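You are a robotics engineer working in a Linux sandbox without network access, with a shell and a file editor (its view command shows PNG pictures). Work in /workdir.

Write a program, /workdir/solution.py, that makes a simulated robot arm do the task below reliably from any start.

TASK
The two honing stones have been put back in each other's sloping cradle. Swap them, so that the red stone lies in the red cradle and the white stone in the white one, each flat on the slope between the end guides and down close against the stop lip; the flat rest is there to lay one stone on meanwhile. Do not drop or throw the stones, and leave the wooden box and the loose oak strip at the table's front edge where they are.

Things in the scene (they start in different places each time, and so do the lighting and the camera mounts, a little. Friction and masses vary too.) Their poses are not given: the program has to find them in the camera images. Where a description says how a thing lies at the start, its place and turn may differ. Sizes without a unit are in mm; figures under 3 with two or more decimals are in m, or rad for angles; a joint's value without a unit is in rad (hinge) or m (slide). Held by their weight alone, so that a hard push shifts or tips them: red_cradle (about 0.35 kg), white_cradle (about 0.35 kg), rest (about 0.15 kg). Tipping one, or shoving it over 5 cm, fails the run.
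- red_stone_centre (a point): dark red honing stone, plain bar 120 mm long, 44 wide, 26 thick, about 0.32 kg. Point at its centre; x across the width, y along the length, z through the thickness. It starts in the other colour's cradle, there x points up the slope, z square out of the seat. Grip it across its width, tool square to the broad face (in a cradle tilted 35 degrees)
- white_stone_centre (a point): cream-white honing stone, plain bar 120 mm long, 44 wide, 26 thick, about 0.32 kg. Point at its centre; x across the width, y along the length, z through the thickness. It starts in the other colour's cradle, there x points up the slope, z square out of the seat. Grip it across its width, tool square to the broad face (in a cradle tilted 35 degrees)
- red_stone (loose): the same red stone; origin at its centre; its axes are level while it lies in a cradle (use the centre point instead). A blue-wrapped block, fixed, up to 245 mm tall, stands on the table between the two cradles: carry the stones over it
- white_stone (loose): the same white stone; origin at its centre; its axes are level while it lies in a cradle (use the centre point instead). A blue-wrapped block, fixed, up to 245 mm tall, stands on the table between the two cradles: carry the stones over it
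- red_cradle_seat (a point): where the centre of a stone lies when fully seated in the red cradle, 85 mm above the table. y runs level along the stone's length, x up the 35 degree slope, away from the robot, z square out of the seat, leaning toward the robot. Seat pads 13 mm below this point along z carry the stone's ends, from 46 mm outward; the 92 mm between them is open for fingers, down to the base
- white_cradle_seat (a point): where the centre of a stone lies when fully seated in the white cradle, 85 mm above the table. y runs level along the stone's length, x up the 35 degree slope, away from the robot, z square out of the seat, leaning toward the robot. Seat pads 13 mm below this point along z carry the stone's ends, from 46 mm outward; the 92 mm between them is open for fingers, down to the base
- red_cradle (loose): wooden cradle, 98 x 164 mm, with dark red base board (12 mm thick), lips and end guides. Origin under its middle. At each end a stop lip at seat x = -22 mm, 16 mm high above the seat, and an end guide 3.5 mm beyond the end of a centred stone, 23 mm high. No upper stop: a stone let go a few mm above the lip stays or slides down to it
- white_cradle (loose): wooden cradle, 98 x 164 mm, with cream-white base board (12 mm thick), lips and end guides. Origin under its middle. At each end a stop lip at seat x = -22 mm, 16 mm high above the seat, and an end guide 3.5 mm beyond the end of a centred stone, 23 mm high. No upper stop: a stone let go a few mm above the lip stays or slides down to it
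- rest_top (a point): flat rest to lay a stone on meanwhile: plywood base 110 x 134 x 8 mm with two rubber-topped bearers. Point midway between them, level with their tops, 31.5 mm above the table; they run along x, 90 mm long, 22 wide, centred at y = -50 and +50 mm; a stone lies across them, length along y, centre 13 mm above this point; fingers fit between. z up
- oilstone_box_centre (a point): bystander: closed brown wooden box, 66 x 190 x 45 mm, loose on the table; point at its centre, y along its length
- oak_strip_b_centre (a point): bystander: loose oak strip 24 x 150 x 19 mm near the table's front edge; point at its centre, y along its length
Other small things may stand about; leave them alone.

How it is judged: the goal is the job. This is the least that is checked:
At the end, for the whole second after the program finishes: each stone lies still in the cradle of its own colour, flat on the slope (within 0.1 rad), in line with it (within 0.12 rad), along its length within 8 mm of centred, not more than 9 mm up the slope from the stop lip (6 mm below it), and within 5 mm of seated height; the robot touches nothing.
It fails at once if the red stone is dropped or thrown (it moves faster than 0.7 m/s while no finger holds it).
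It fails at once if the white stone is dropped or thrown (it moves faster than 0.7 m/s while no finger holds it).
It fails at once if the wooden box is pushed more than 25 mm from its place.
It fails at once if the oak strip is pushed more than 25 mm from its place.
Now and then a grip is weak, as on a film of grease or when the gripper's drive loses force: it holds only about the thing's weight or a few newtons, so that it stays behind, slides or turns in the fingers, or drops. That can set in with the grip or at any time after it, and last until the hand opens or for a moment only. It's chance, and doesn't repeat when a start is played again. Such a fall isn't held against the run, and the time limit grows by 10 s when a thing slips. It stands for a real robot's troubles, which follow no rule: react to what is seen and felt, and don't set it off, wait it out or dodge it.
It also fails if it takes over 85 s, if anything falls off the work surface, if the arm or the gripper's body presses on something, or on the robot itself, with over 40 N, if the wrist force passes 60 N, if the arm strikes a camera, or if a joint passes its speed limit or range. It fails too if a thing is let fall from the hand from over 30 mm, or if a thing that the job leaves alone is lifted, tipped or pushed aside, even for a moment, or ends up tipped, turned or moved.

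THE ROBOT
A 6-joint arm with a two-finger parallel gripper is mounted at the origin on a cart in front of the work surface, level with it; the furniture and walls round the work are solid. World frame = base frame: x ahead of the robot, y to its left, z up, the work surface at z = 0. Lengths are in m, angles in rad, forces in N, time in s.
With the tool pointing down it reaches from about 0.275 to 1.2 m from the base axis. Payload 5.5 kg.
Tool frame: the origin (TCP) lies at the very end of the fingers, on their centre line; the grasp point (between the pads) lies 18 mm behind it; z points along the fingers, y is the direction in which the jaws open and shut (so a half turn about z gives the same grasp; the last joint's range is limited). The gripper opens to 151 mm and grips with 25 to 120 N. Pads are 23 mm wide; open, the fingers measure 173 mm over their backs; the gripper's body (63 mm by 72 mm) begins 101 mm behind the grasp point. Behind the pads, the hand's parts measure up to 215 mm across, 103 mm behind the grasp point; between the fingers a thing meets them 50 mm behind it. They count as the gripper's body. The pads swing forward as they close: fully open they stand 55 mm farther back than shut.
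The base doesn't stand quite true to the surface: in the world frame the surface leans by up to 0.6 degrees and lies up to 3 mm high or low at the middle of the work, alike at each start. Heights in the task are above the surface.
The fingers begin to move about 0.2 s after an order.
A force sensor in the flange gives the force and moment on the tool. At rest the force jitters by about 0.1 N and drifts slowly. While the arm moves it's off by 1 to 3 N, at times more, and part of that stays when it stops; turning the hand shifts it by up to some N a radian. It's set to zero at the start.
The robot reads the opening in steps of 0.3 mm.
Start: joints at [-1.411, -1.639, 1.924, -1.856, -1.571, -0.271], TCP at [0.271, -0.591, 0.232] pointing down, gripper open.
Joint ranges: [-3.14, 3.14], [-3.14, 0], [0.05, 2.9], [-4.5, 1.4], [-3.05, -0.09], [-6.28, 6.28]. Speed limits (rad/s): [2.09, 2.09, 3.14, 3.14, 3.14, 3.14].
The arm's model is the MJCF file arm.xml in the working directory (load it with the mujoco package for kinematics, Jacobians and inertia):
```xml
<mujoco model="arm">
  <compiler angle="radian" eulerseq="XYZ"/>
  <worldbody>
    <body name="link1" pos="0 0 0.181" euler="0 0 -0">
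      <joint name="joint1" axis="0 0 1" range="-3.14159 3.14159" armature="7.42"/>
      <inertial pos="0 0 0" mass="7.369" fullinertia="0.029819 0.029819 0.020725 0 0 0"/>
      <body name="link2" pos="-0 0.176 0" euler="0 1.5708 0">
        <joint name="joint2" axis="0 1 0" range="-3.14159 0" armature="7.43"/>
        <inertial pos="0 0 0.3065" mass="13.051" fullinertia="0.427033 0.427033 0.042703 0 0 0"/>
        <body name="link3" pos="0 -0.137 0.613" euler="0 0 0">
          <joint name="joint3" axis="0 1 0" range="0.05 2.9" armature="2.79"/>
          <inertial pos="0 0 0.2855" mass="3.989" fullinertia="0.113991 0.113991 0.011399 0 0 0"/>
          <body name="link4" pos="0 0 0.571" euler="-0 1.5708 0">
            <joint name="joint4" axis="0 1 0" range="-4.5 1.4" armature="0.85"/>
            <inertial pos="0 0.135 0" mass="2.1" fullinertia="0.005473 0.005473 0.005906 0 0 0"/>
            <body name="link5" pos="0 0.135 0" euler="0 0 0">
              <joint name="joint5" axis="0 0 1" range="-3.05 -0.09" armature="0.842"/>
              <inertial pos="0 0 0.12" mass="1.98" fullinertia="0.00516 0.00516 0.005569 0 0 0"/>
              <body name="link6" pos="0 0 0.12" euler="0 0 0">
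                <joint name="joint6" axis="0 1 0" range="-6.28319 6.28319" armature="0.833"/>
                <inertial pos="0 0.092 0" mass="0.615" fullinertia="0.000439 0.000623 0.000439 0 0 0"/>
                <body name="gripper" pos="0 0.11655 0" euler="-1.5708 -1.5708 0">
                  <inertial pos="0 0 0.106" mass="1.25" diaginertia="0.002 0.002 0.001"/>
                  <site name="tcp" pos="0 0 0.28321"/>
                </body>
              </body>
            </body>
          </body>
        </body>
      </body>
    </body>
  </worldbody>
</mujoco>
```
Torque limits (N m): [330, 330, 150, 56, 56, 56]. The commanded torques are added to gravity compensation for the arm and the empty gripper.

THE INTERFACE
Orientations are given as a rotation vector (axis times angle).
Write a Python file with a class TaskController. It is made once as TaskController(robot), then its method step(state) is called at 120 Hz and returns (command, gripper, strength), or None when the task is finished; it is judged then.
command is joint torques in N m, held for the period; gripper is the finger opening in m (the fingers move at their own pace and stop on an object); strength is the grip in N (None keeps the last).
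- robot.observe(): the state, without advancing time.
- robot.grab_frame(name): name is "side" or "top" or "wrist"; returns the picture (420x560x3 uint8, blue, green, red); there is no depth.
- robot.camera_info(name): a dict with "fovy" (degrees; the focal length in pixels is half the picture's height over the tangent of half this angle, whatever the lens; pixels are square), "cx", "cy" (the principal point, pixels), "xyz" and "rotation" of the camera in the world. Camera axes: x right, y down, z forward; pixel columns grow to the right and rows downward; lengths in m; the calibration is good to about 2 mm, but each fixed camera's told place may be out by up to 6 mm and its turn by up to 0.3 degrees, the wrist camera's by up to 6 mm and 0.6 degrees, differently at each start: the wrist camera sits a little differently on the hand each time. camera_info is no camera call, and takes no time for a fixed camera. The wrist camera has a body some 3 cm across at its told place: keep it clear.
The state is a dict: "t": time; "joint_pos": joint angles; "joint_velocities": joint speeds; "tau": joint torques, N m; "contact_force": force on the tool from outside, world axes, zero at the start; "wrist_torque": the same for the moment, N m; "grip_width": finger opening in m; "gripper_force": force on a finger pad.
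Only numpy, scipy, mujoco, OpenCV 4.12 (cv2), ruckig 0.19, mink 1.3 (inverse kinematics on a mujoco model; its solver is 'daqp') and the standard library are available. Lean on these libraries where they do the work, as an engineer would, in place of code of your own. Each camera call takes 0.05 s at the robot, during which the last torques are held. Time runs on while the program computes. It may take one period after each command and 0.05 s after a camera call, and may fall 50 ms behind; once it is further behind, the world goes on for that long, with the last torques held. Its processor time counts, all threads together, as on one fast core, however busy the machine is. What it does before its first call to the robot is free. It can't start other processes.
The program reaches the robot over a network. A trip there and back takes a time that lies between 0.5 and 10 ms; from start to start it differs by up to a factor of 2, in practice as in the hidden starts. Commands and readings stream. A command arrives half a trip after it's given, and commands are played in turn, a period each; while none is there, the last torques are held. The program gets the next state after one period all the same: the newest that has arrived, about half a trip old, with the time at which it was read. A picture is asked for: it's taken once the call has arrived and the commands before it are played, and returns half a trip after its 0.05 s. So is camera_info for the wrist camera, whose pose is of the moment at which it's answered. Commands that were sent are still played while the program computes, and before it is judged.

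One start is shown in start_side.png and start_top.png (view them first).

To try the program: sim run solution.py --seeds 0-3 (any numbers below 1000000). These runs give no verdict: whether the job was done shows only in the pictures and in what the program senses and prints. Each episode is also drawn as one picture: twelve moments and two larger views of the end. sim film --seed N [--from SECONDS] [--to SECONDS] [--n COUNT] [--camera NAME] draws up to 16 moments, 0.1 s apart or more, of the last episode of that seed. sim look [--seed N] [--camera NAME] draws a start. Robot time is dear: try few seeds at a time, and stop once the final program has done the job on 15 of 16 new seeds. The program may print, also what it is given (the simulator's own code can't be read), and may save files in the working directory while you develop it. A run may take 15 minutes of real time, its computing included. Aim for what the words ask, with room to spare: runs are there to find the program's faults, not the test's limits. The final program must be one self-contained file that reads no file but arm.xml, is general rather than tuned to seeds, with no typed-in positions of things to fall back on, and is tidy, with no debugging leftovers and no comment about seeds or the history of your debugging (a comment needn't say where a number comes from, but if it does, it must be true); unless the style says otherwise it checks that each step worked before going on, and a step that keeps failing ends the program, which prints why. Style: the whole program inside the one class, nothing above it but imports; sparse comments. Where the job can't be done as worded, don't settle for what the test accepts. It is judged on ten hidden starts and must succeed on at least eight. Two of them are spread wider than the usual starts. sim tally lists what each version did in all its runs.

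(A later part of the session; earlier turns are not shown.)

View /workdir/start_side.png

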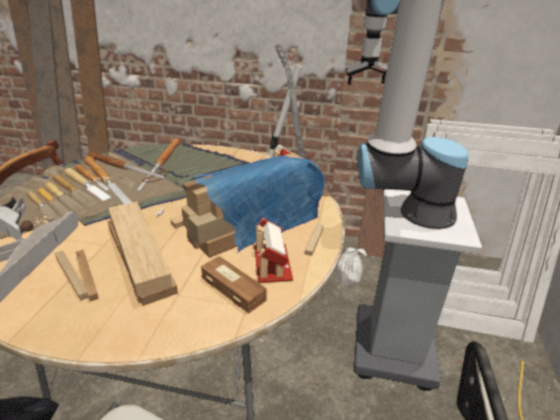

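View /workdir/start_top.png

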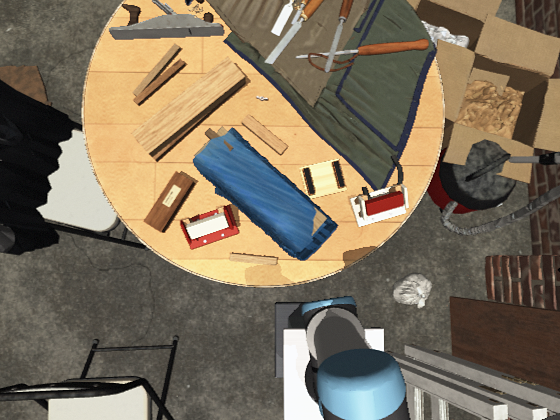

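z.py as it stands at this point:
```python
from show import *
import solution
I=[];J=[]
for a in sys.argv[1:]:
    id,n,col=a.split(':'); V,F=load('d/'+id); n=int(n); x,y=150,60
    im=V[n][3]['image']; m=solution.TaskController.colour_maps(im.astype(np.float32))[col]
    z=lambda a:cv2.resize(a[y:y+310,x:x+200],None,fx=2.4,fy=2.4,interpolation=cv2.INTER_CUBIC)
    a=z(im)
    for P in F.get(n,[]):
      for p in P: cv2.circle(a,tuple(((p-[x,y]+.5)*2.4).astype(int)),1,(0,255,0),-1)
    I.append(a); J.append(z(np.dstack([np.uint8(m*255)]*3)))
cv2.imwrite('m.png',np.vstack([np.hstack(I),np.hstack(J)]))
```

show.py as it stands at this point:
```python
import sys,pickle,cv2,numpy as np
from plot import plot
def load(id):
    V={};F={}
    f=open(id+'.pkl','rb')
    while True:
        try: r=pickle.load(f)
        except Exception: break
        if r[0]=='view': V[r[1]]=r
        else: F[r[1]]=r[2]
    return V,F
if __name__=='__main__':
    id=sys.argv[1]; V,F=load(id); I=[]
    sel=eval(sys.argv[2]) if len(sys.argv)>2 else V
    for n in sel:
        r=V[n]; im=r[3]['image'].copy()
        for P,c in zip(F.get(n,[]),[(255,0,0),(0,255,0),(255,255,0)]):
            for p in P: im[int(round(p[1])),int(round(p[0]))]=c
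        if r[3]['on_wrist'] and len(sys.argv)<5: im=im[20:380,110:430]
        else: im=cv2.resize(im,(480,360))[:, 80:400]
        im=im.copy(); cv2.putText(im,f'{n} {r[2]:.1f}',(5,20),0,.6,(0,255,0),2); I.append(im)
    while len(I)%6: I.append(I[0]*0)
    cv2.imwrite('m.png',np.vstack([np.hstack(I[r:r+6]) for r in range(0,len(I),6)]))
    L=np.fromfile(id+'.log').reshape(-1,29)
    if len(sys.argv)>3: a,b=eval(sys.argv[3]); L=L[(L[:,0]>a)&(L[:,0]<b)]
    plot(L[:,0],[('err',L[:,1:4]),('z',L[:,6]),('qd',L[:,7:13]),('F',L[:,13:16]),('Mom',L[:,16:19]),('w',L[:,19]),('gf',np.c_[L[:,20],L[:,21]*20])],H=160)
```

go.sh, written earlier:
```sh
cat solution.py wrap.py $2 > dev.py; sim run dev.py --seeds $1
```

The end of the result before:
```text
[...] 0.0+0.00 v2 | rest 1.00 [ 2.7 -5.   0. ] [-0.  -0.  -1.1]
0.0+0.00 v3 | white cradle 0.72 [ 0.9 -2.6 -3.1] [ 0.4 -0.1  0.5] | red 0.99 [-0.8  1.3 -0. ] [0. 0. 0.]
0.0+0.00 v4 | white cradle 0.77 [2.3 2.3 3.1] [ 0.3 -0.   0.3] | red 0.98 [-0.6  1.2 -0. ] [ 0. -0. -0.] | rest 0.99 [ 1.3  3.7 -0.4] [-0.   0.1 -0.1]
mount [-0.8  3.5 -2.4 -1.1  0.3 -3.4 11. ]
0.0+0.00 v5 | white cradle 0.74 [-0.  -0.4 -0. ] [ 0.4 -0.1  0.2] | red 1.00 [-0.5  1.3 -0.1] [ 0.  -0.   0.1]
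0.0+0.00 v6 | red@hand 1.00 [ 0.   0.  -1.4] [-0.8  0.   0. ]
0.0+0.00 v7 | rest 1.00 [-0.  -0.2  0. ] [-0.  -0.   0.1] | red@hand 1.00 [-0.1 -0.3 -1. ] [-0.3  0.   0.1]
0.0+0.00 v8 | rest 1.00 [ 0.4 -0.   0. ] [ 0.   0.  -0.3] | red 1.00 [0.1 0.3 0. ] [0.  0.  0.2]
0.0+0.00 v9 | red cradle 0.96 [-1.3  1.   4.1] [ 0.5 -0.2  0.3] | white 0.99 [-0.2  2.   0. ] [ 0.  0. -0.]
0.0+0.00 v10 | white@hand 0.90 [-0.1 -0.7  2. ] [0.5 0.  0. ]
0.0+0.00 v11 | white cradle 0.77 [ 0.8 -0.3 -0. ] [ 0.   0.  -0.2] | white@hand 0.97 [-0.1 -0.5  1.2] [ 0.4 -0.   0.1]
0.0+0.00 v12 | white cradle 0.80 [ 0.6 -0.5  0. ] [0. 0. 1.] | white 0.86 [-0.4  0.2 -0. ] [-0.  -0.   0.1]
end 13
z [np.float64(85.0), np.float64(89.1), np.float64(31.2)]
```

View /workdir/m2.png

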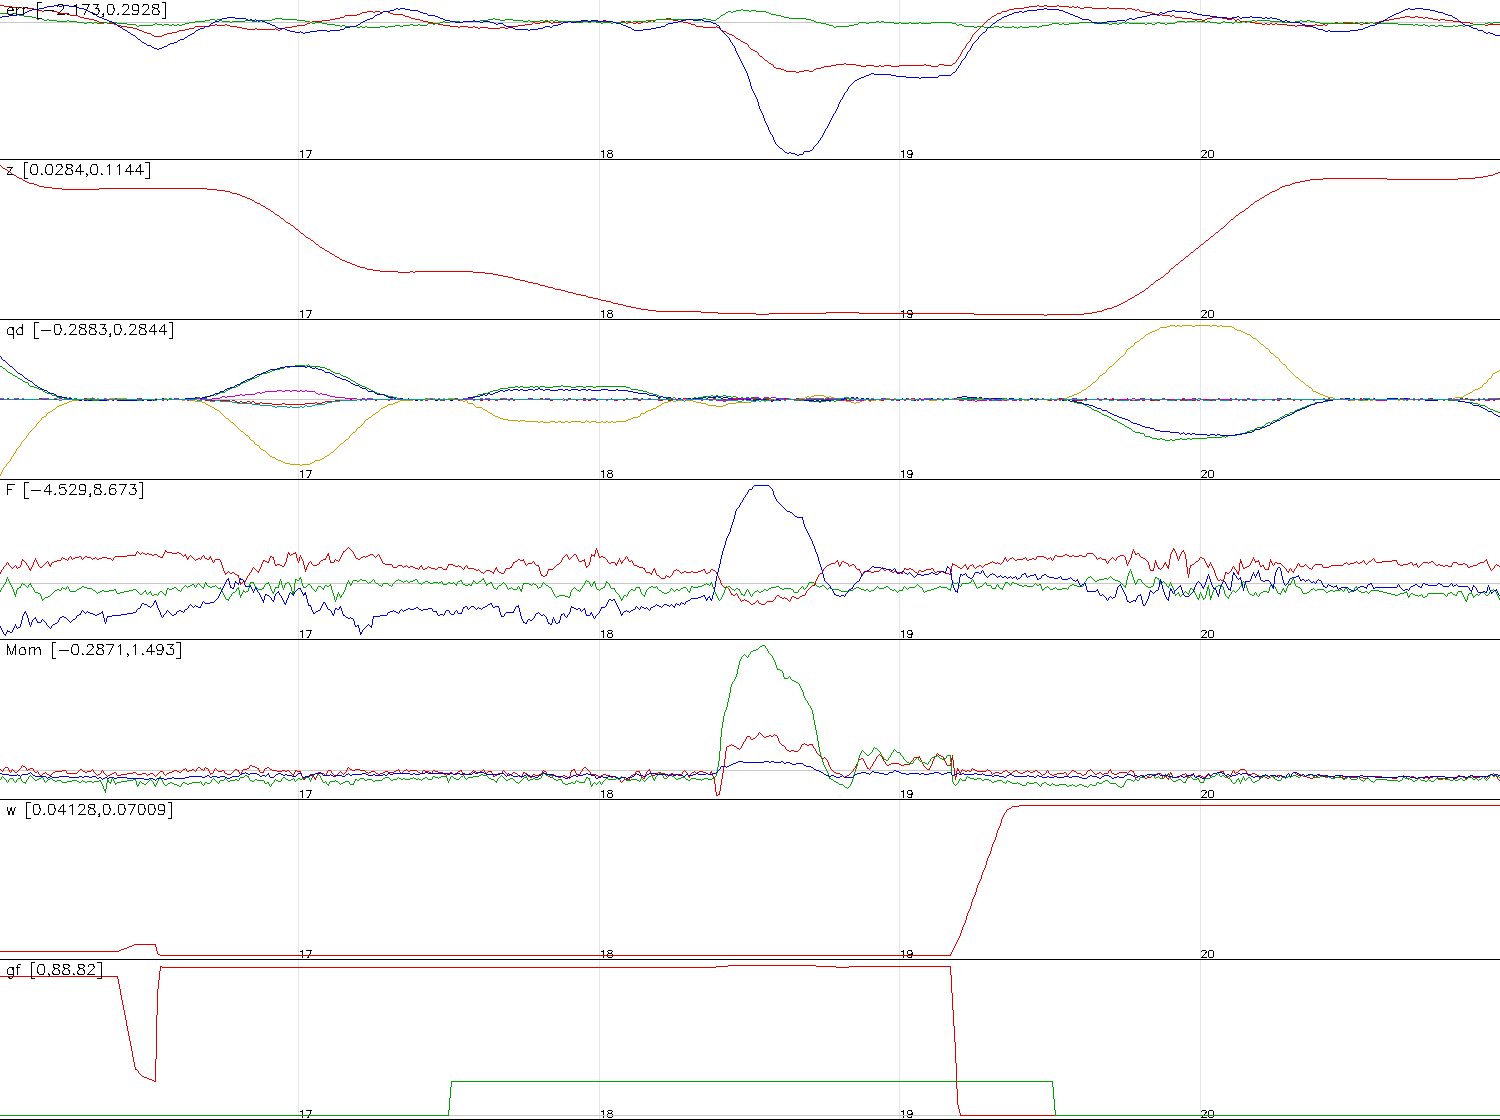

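```bash
cd /workdir; cat > dips.py <<'E'
import sys,numpy as np
for f in sys.argv[1:]:
    L=np.fromfile(f).reshape(-1,29); k=(L[:,22]>0)&(L[:,20]<70)&(L[:,21]==0); i=np.flatnonzero(k)
    for g in np.split(i,np.flatnonzero(np.diff(i)>3)+1):
        if len(g): print(f,'t %.2f-%.2f'%(L[g[0],0],L[g[-1],0]),'f',L[g[::max(1,len(g)//10)],20].round(1),'w',(L[g[::max(1,len(g)//5)],19]*1e3).round(1),'at',L[g[0],4:7].round(2))
E
python dips.py d/r*.log; sed -i "s/^        print('touch'.*/        self.touch = height/" solution.py
cat > quiet.py <<'E'
import sys,re
for l in sys.stdin:
    if re.match(r'\s+[\d.]+\+[\d.]+ v',l):
        qs=[float(x) for x in re.findall(r'\| [a-z@ ]+ ([\d.]+) \[',l)]
        big=[1 for m in re.findall(r'@hand [\d.]+ \[(.*?)\] \[(.*?)\]',l) if max(abs(float(x)) for x in (m[0]+' '+m[1]).split())>2.5]
        if min(qs)>.66 and not big: continue
    if 'drawn' in l or 'mount' in l: continue
    print(l,end='')
E
sh go.sh 6-13 | tee out.txt | python quiet.py; python dips.py $(ls -t d/r*.log | head -8)
```

```text
d/r22174_19876.log t 16.46-16.52 f [26.9 26.3 24.  22.7 22.4 21.7 21.2 20.7 20. ] w [43.4 43.4 43.4 43.4 43.4 43.4 43.4 43.4 43.4] at [0.66 0.05 0.1 ]
seed 6: ran (52.94 s, 1.07 s of it while the program computed)
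  peaks (forces smoothed over 0.04 s; joint_speed as a share of its limit): {'wrist_N': 12.19, 'joint_speed': 0.42}
  printed:
    d/r22292_19874
    13.5+0.17 v6 | white@hand 0.91 [ 0.6 -0.3 -3. ] [-0.5 -0.  -0. ]
    16.3+0.17 v7 | rest 1.00 [ 0.8 -0.1 -0. ] [0. 0. 0.] | white@hand 1.00 [ 0.9 -0.2 -4.5] [ 1.7 -0.1  0.2]
    both stones are seated in their own cradles
seed 7: ran (54.21 s, 1.06 s of it while the program computed)
  peaks (forces smoothed over 0.04 s; joint_speed as a share of its limit): {'wrist_N': 13.59, 'joint_speed': 0.44}
  printed:
    d/r22292_19928
    44.3+0.17 v14 | red@hand 1.00 [ 0.2 -0.2 -6.5] [ 0.7 -0.   0.2]
    48.1+0.17 v15 | red cradle 0.99 [ 1.   0.1 -0. ] [-0.  -0.  -0.1] | red@hand 1.00 [ 0.2  0.  -6.3] [ 0.8 -0.1  0.2]
    both stones are seated in their own cradles
seed 8: ran (54.18 s, 1.06 s of it while the program computed)
  peaks (forces smoothed over 0.04 s; joint_speed as a share of its limit): {'wrist_N': 13.4, 'joint_speed': 0.57}
  printed:
    d/r22292_19537
    both stones are seated in their own cradles
seed 9: ran (53.04 s, 1.11 s of it while the program computed)
  peaks (forces smoothed over 0.04 s; joint_speed as a share of its limit): {'wrist_N': 15.08, 'joint_speed': 0.44}
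  printed:
    d/r22292_19360
    13.6+0.17 v6 | white@hand 0.60 [-0.1 -1.1  0.5] [-0.1  0.   0. ]
    28.3+0.17 v10 | red@hand 0.83 [ 0.3  4.2 -1. ] [-0.5  0.1  0.1]
    43.3+0.17 v14 | white@hand 0.81 [ 0.2 -0.2 -1.9] [ 2.8 -0.1  0.1]
    both stones are seated in their own cradles
seed 10: ran (52.95 s, 1.07 s of it while the program computed)
  peaks (forces smoothed over 0.04 s; joint_speed as a share of its limit): {'wrist_N': 12.93, 'joint_speed': 0.51}
  printed:
    d/r22343_19470
    both stones are seated in their own cradles
seed 11: ran (53.24 s, 1.15 s of it while the program computed)
  peaks (forces smoothed over 0.04 s; joint_speed as a share of its limit): {'wrist_N': 13.11, 'joint_speed': 0.38}
  printed:
    d/r22344_19709
    both stones are seated in their own cradles
seed 12: ran (53.47 s, 1.09 s of it while the program computed)
  peaks (forces smoothed over 0.04 s; joint_speed as a share of its limit): {'wrist_N': 11.24, 'joint_speed': 0.47}
  printed:
    d/r22344_19530
    both stones are seated in their own cradles
seed 13: ran (38.51 s, 1.06 s of it while the program computed)
  peaks (forces smoothed over 0.04 s; joint_speed as a share of its limit): {'wrist_N': 8.65, 'joint_speed': 0.39}
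  printed:
    d/r22347_19550
    9.1+0.17 v3 | white cradle 0.59 [-6.6 -1.6  2.4] [ 0.2  0.1 -0.1] | red 1.00 [ 0.  -1.2 -0.1] [-0. -0. -0.]
    9.2+0.28 v4 | white cradle 0.64 [ 4.2 -0.9 -1.1] [ 0.3 -0.1 -0. ] | red 1.00 [-0.5 -0.9 -0.2] [ 0. -0. -0.] | rest 0.97 [ 4.2  1.6 -1.8] [0. 0. 0.]
    10.1+0.17 v5 | white cradle 0.62 [ 0.2 -0.1 -0.5] [ 0.3 -0.   0.2] | red 1.00 [-0.3 -0.5 -0.2] [ 0. -0.  0.]
    32.4+0.17 v11 | white cradle 0.58 [ 1.1 -0.4 -0. ] [ 0. -0. -0.] | white@hand 0.56 [ 0.7 -0.4 -0.6] [ 0.4  0.  -0. ]
    37.0+0.17 v12 | white cradle 0.52 [ 1.6 -0.3  0. ] [ 0.  -0.   0.3] | white 0.42 [-0.   0.4 -0. ] [-0.  0. -0.]
    37.2 s, white stone: not lying properly on the white cradle
    giving up: no recovery yet
8 run
d/r22292_19928.log t 43.20-43.40 f [24.  23.7 23.5 23.4 23.4 23.2 23.  22.8 22.5 22.  21.6 21.  20.4] w [43.4 43.4 43.4 43.4 43.4] at [0.69 0.05 0.02]
d/r22292_19874.log t 12.41-12.57 f [21.2 19.8 19.3 19.  18.7 18.6 18.4 18.2 17.9 17.6] w [43.4 43.4 43.4 43.4 43.4] at [ 0.58 -0.14  0.07]
```

```bash
cd /workdir; grep -A22 "seed 9:" out.txt | grep hand; python z.py r22347_19550:11:white r22347_19550:12:white r22292_19360:10:red r22292_19360:6:white
```

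View /workdir/m.png

View /workdir/pics/film_20_8.png

```text
    13.6+0.17 v6 | white@hand 0.60 [-0.1 -1.1  0.5] [-0.1  0.   0. ]
    16.3+0.17 v7 | rest 0.94 [ 0.4 -0.3  0. ] [-0. -0. -0.] | white@hand 0.79 [ 0.3 -0.2 -2. ] [ 0.5 -0.   0.1]
    28.3+0.17 v10 | red@hand 0.83 [ 0.3  4.2 -1. ] [-0.5  0.1  0.1]
    32.2+0.17 v11 | red cradle 0.89 [ 0.7 -0.2 -0. ] [-0.  -0.  -0.2] | red@hand 1.00 [-0.2 -0.8  0.4] [-0.2  0.   0. ]
    43.3+0.17 v14 | white@hand 0.81 [ 0.2 -0.2 -1.9] [ 2.8 -0.1  0.1]
    47.0+0.17 v15 | white cradle 0.96 [ 0.7 -0.  -0. ] [-0. -0.  0.] | white@hand 0.97 [ 0.1 -0.5 -0.2] [ 1.6 -0.1 -0. ]
```

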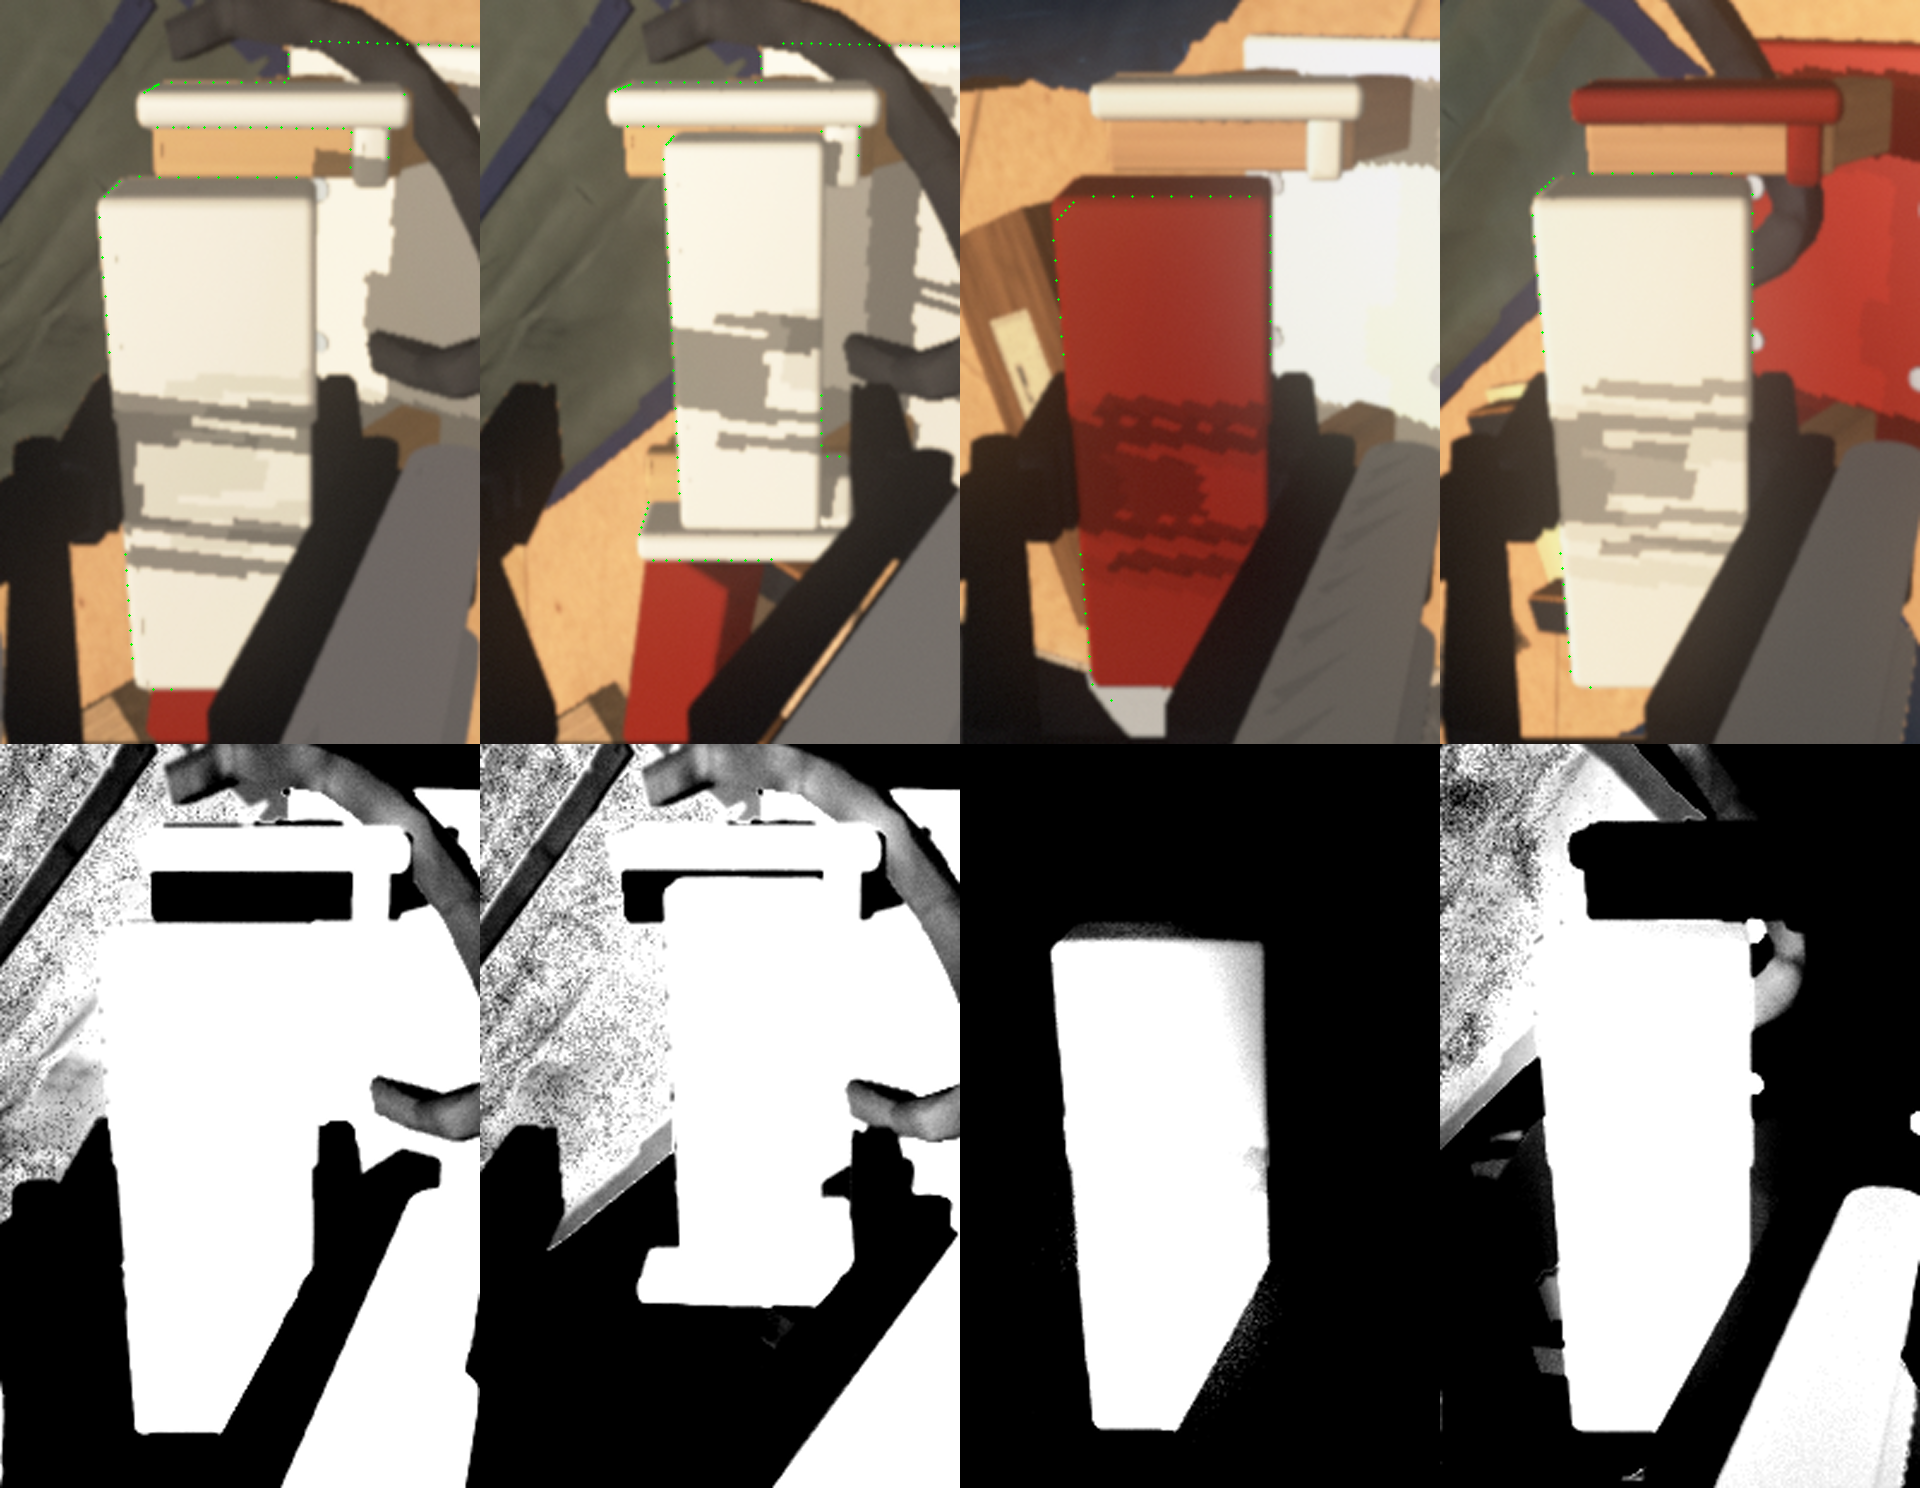

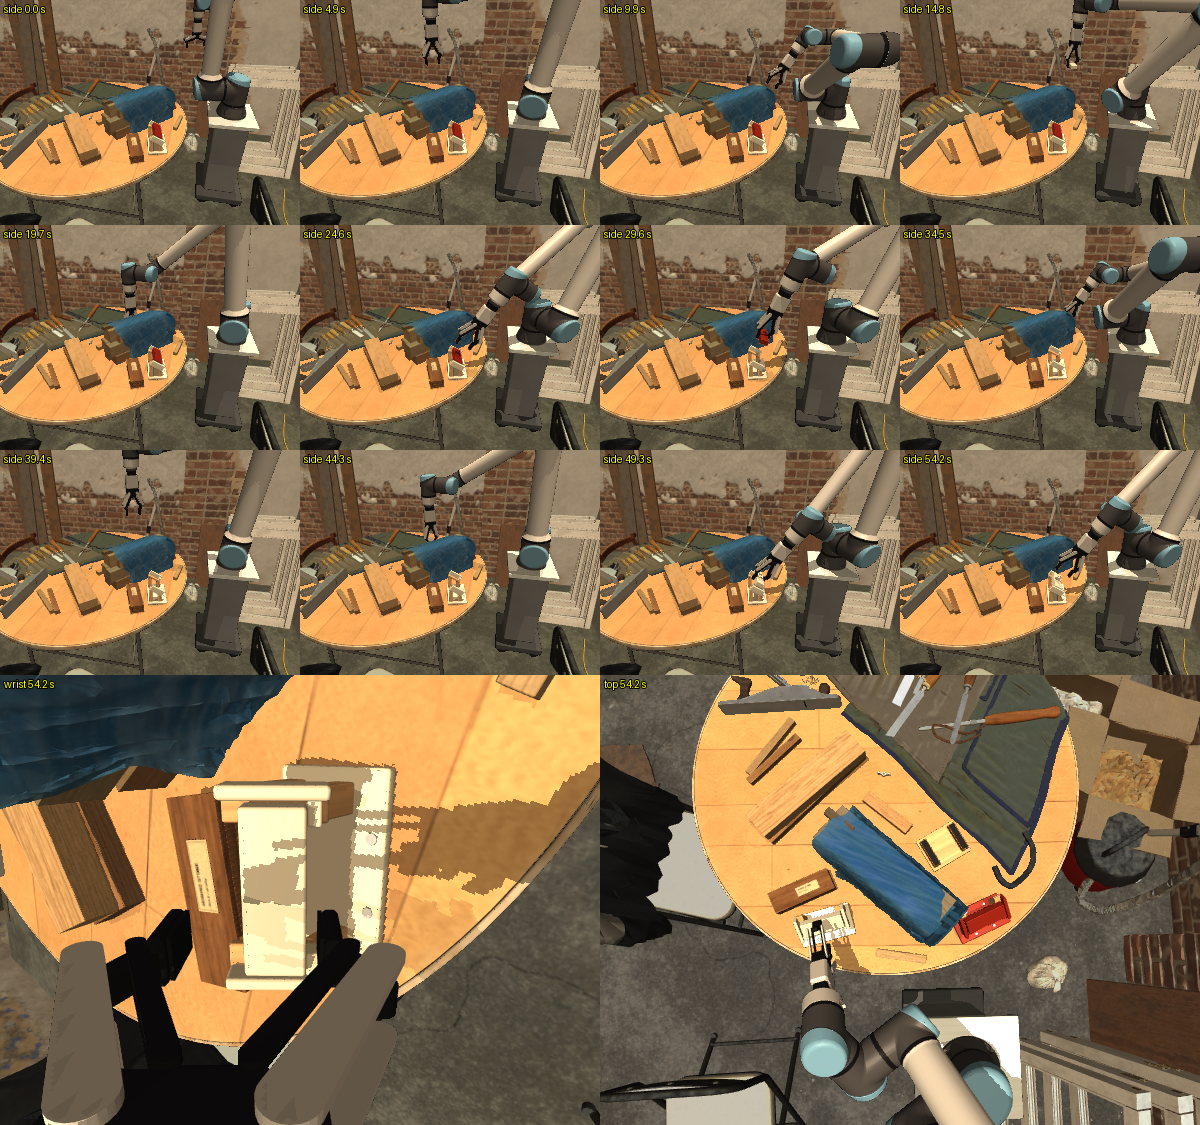

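```bash
cd /workdir; cat > gl.py <<'E'
from show import load
import numpy as np,cv2,glob
for id in ['d/r22347_19550','d/r22292_19360','d/r22131_19632','d/r22131_19858','d/r22152_19463','d/r22174_19876']:
    V,_=load(id); ims=[V[n][3]['image'].astype(np.float32) for n in (6,7,10,11)]
    m=cv2.erode(np.uint8(np.max(ims,axis=(0,3))<62),np.ones((7,7)))>0; m[:230]=0
    out=[]
    for gam in (1,2.2):
      for th in (0,.4,.6,.8):
        for sg in (10,15,22,32,50):
            X=[];Y=[]
            for im in ims:
                l=(im/255)**gam; X.append(cv2.GaussianBlur(np.maximum(l-th**gam,0),(0,0),sg)[m]); Y.append(cv2.blur(l,(3,3))[m])
            X=np.array(X);Y=np.array(Y); X=X-X.mean(0); Y=Y-Y.mean(0); a=(X*Y).sum()/(X*X).sum()
            out.append((round(float(((Y-a*X)**2).sum()/(Y*Y).sum()),3),gam,th,sg,round(float(a),3)))
    print(id,sorted(out)[:4], np.array(ims)[:,m].mean((0,1)))
E
python gl.py
```

```text
d/r22347_19550 [(0.281, 1, 0, 22, 0.332), (0.301, 1, 0, 15, 0.361), (0.316, 1, 0, 10, 0.432), (0.33, 1, 0, 32, 0.308)] [22.984758 24.577011 29.359865]
d/r22292_19360 [(0.093, 1, 0, 22, 0.506), (0.139, 1, 0, 32, 0.484), (0.14, 1, 0, 15, 0.538), (0.168, 1, 0, 10, 0.628)] [19.391975 21.58171  26.31972 ]
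d/r22131_19632 [(0.712, 1, 0, 10, 0.209), (0.747, 1, 0, 15, 0.152), (0.749, 1, 0.4, 32, 0.203), (0.754, 2.2, 0.4, 22, 0.022)] [16.407948 14.981737 16.873152]
d/r22131_19858 [(0.869, 1, 0, 10, 0.119), (0.934, 1, 0, 15, 0.063), (0.945, 2.2, 0.6, 50, -0.007), (0.947, 2.2, 0.8, 50, -0.013)] [18.437923 16.718842 16.463518]
d/r22152_19463 [(0.193, 1, 0, 22, 0.371), (0.226, 1, 0, 32, 0.352), (0.23, 1, 0, 15, 0.398), (0.253, 2.2, 0, 22, 0.06)] [18.410555 19.480087 23.198177]
d/r22174_19876 [(0.927, 1, 0.6, 32, -0.158), (0.934, 1, 0.6, 50, -0.132), (0.937, 1, 0, 10, 0.107), (0.949, 2.2, 0.6, 32, -0.005)] [11.687683 10.205975 10.905822]
```

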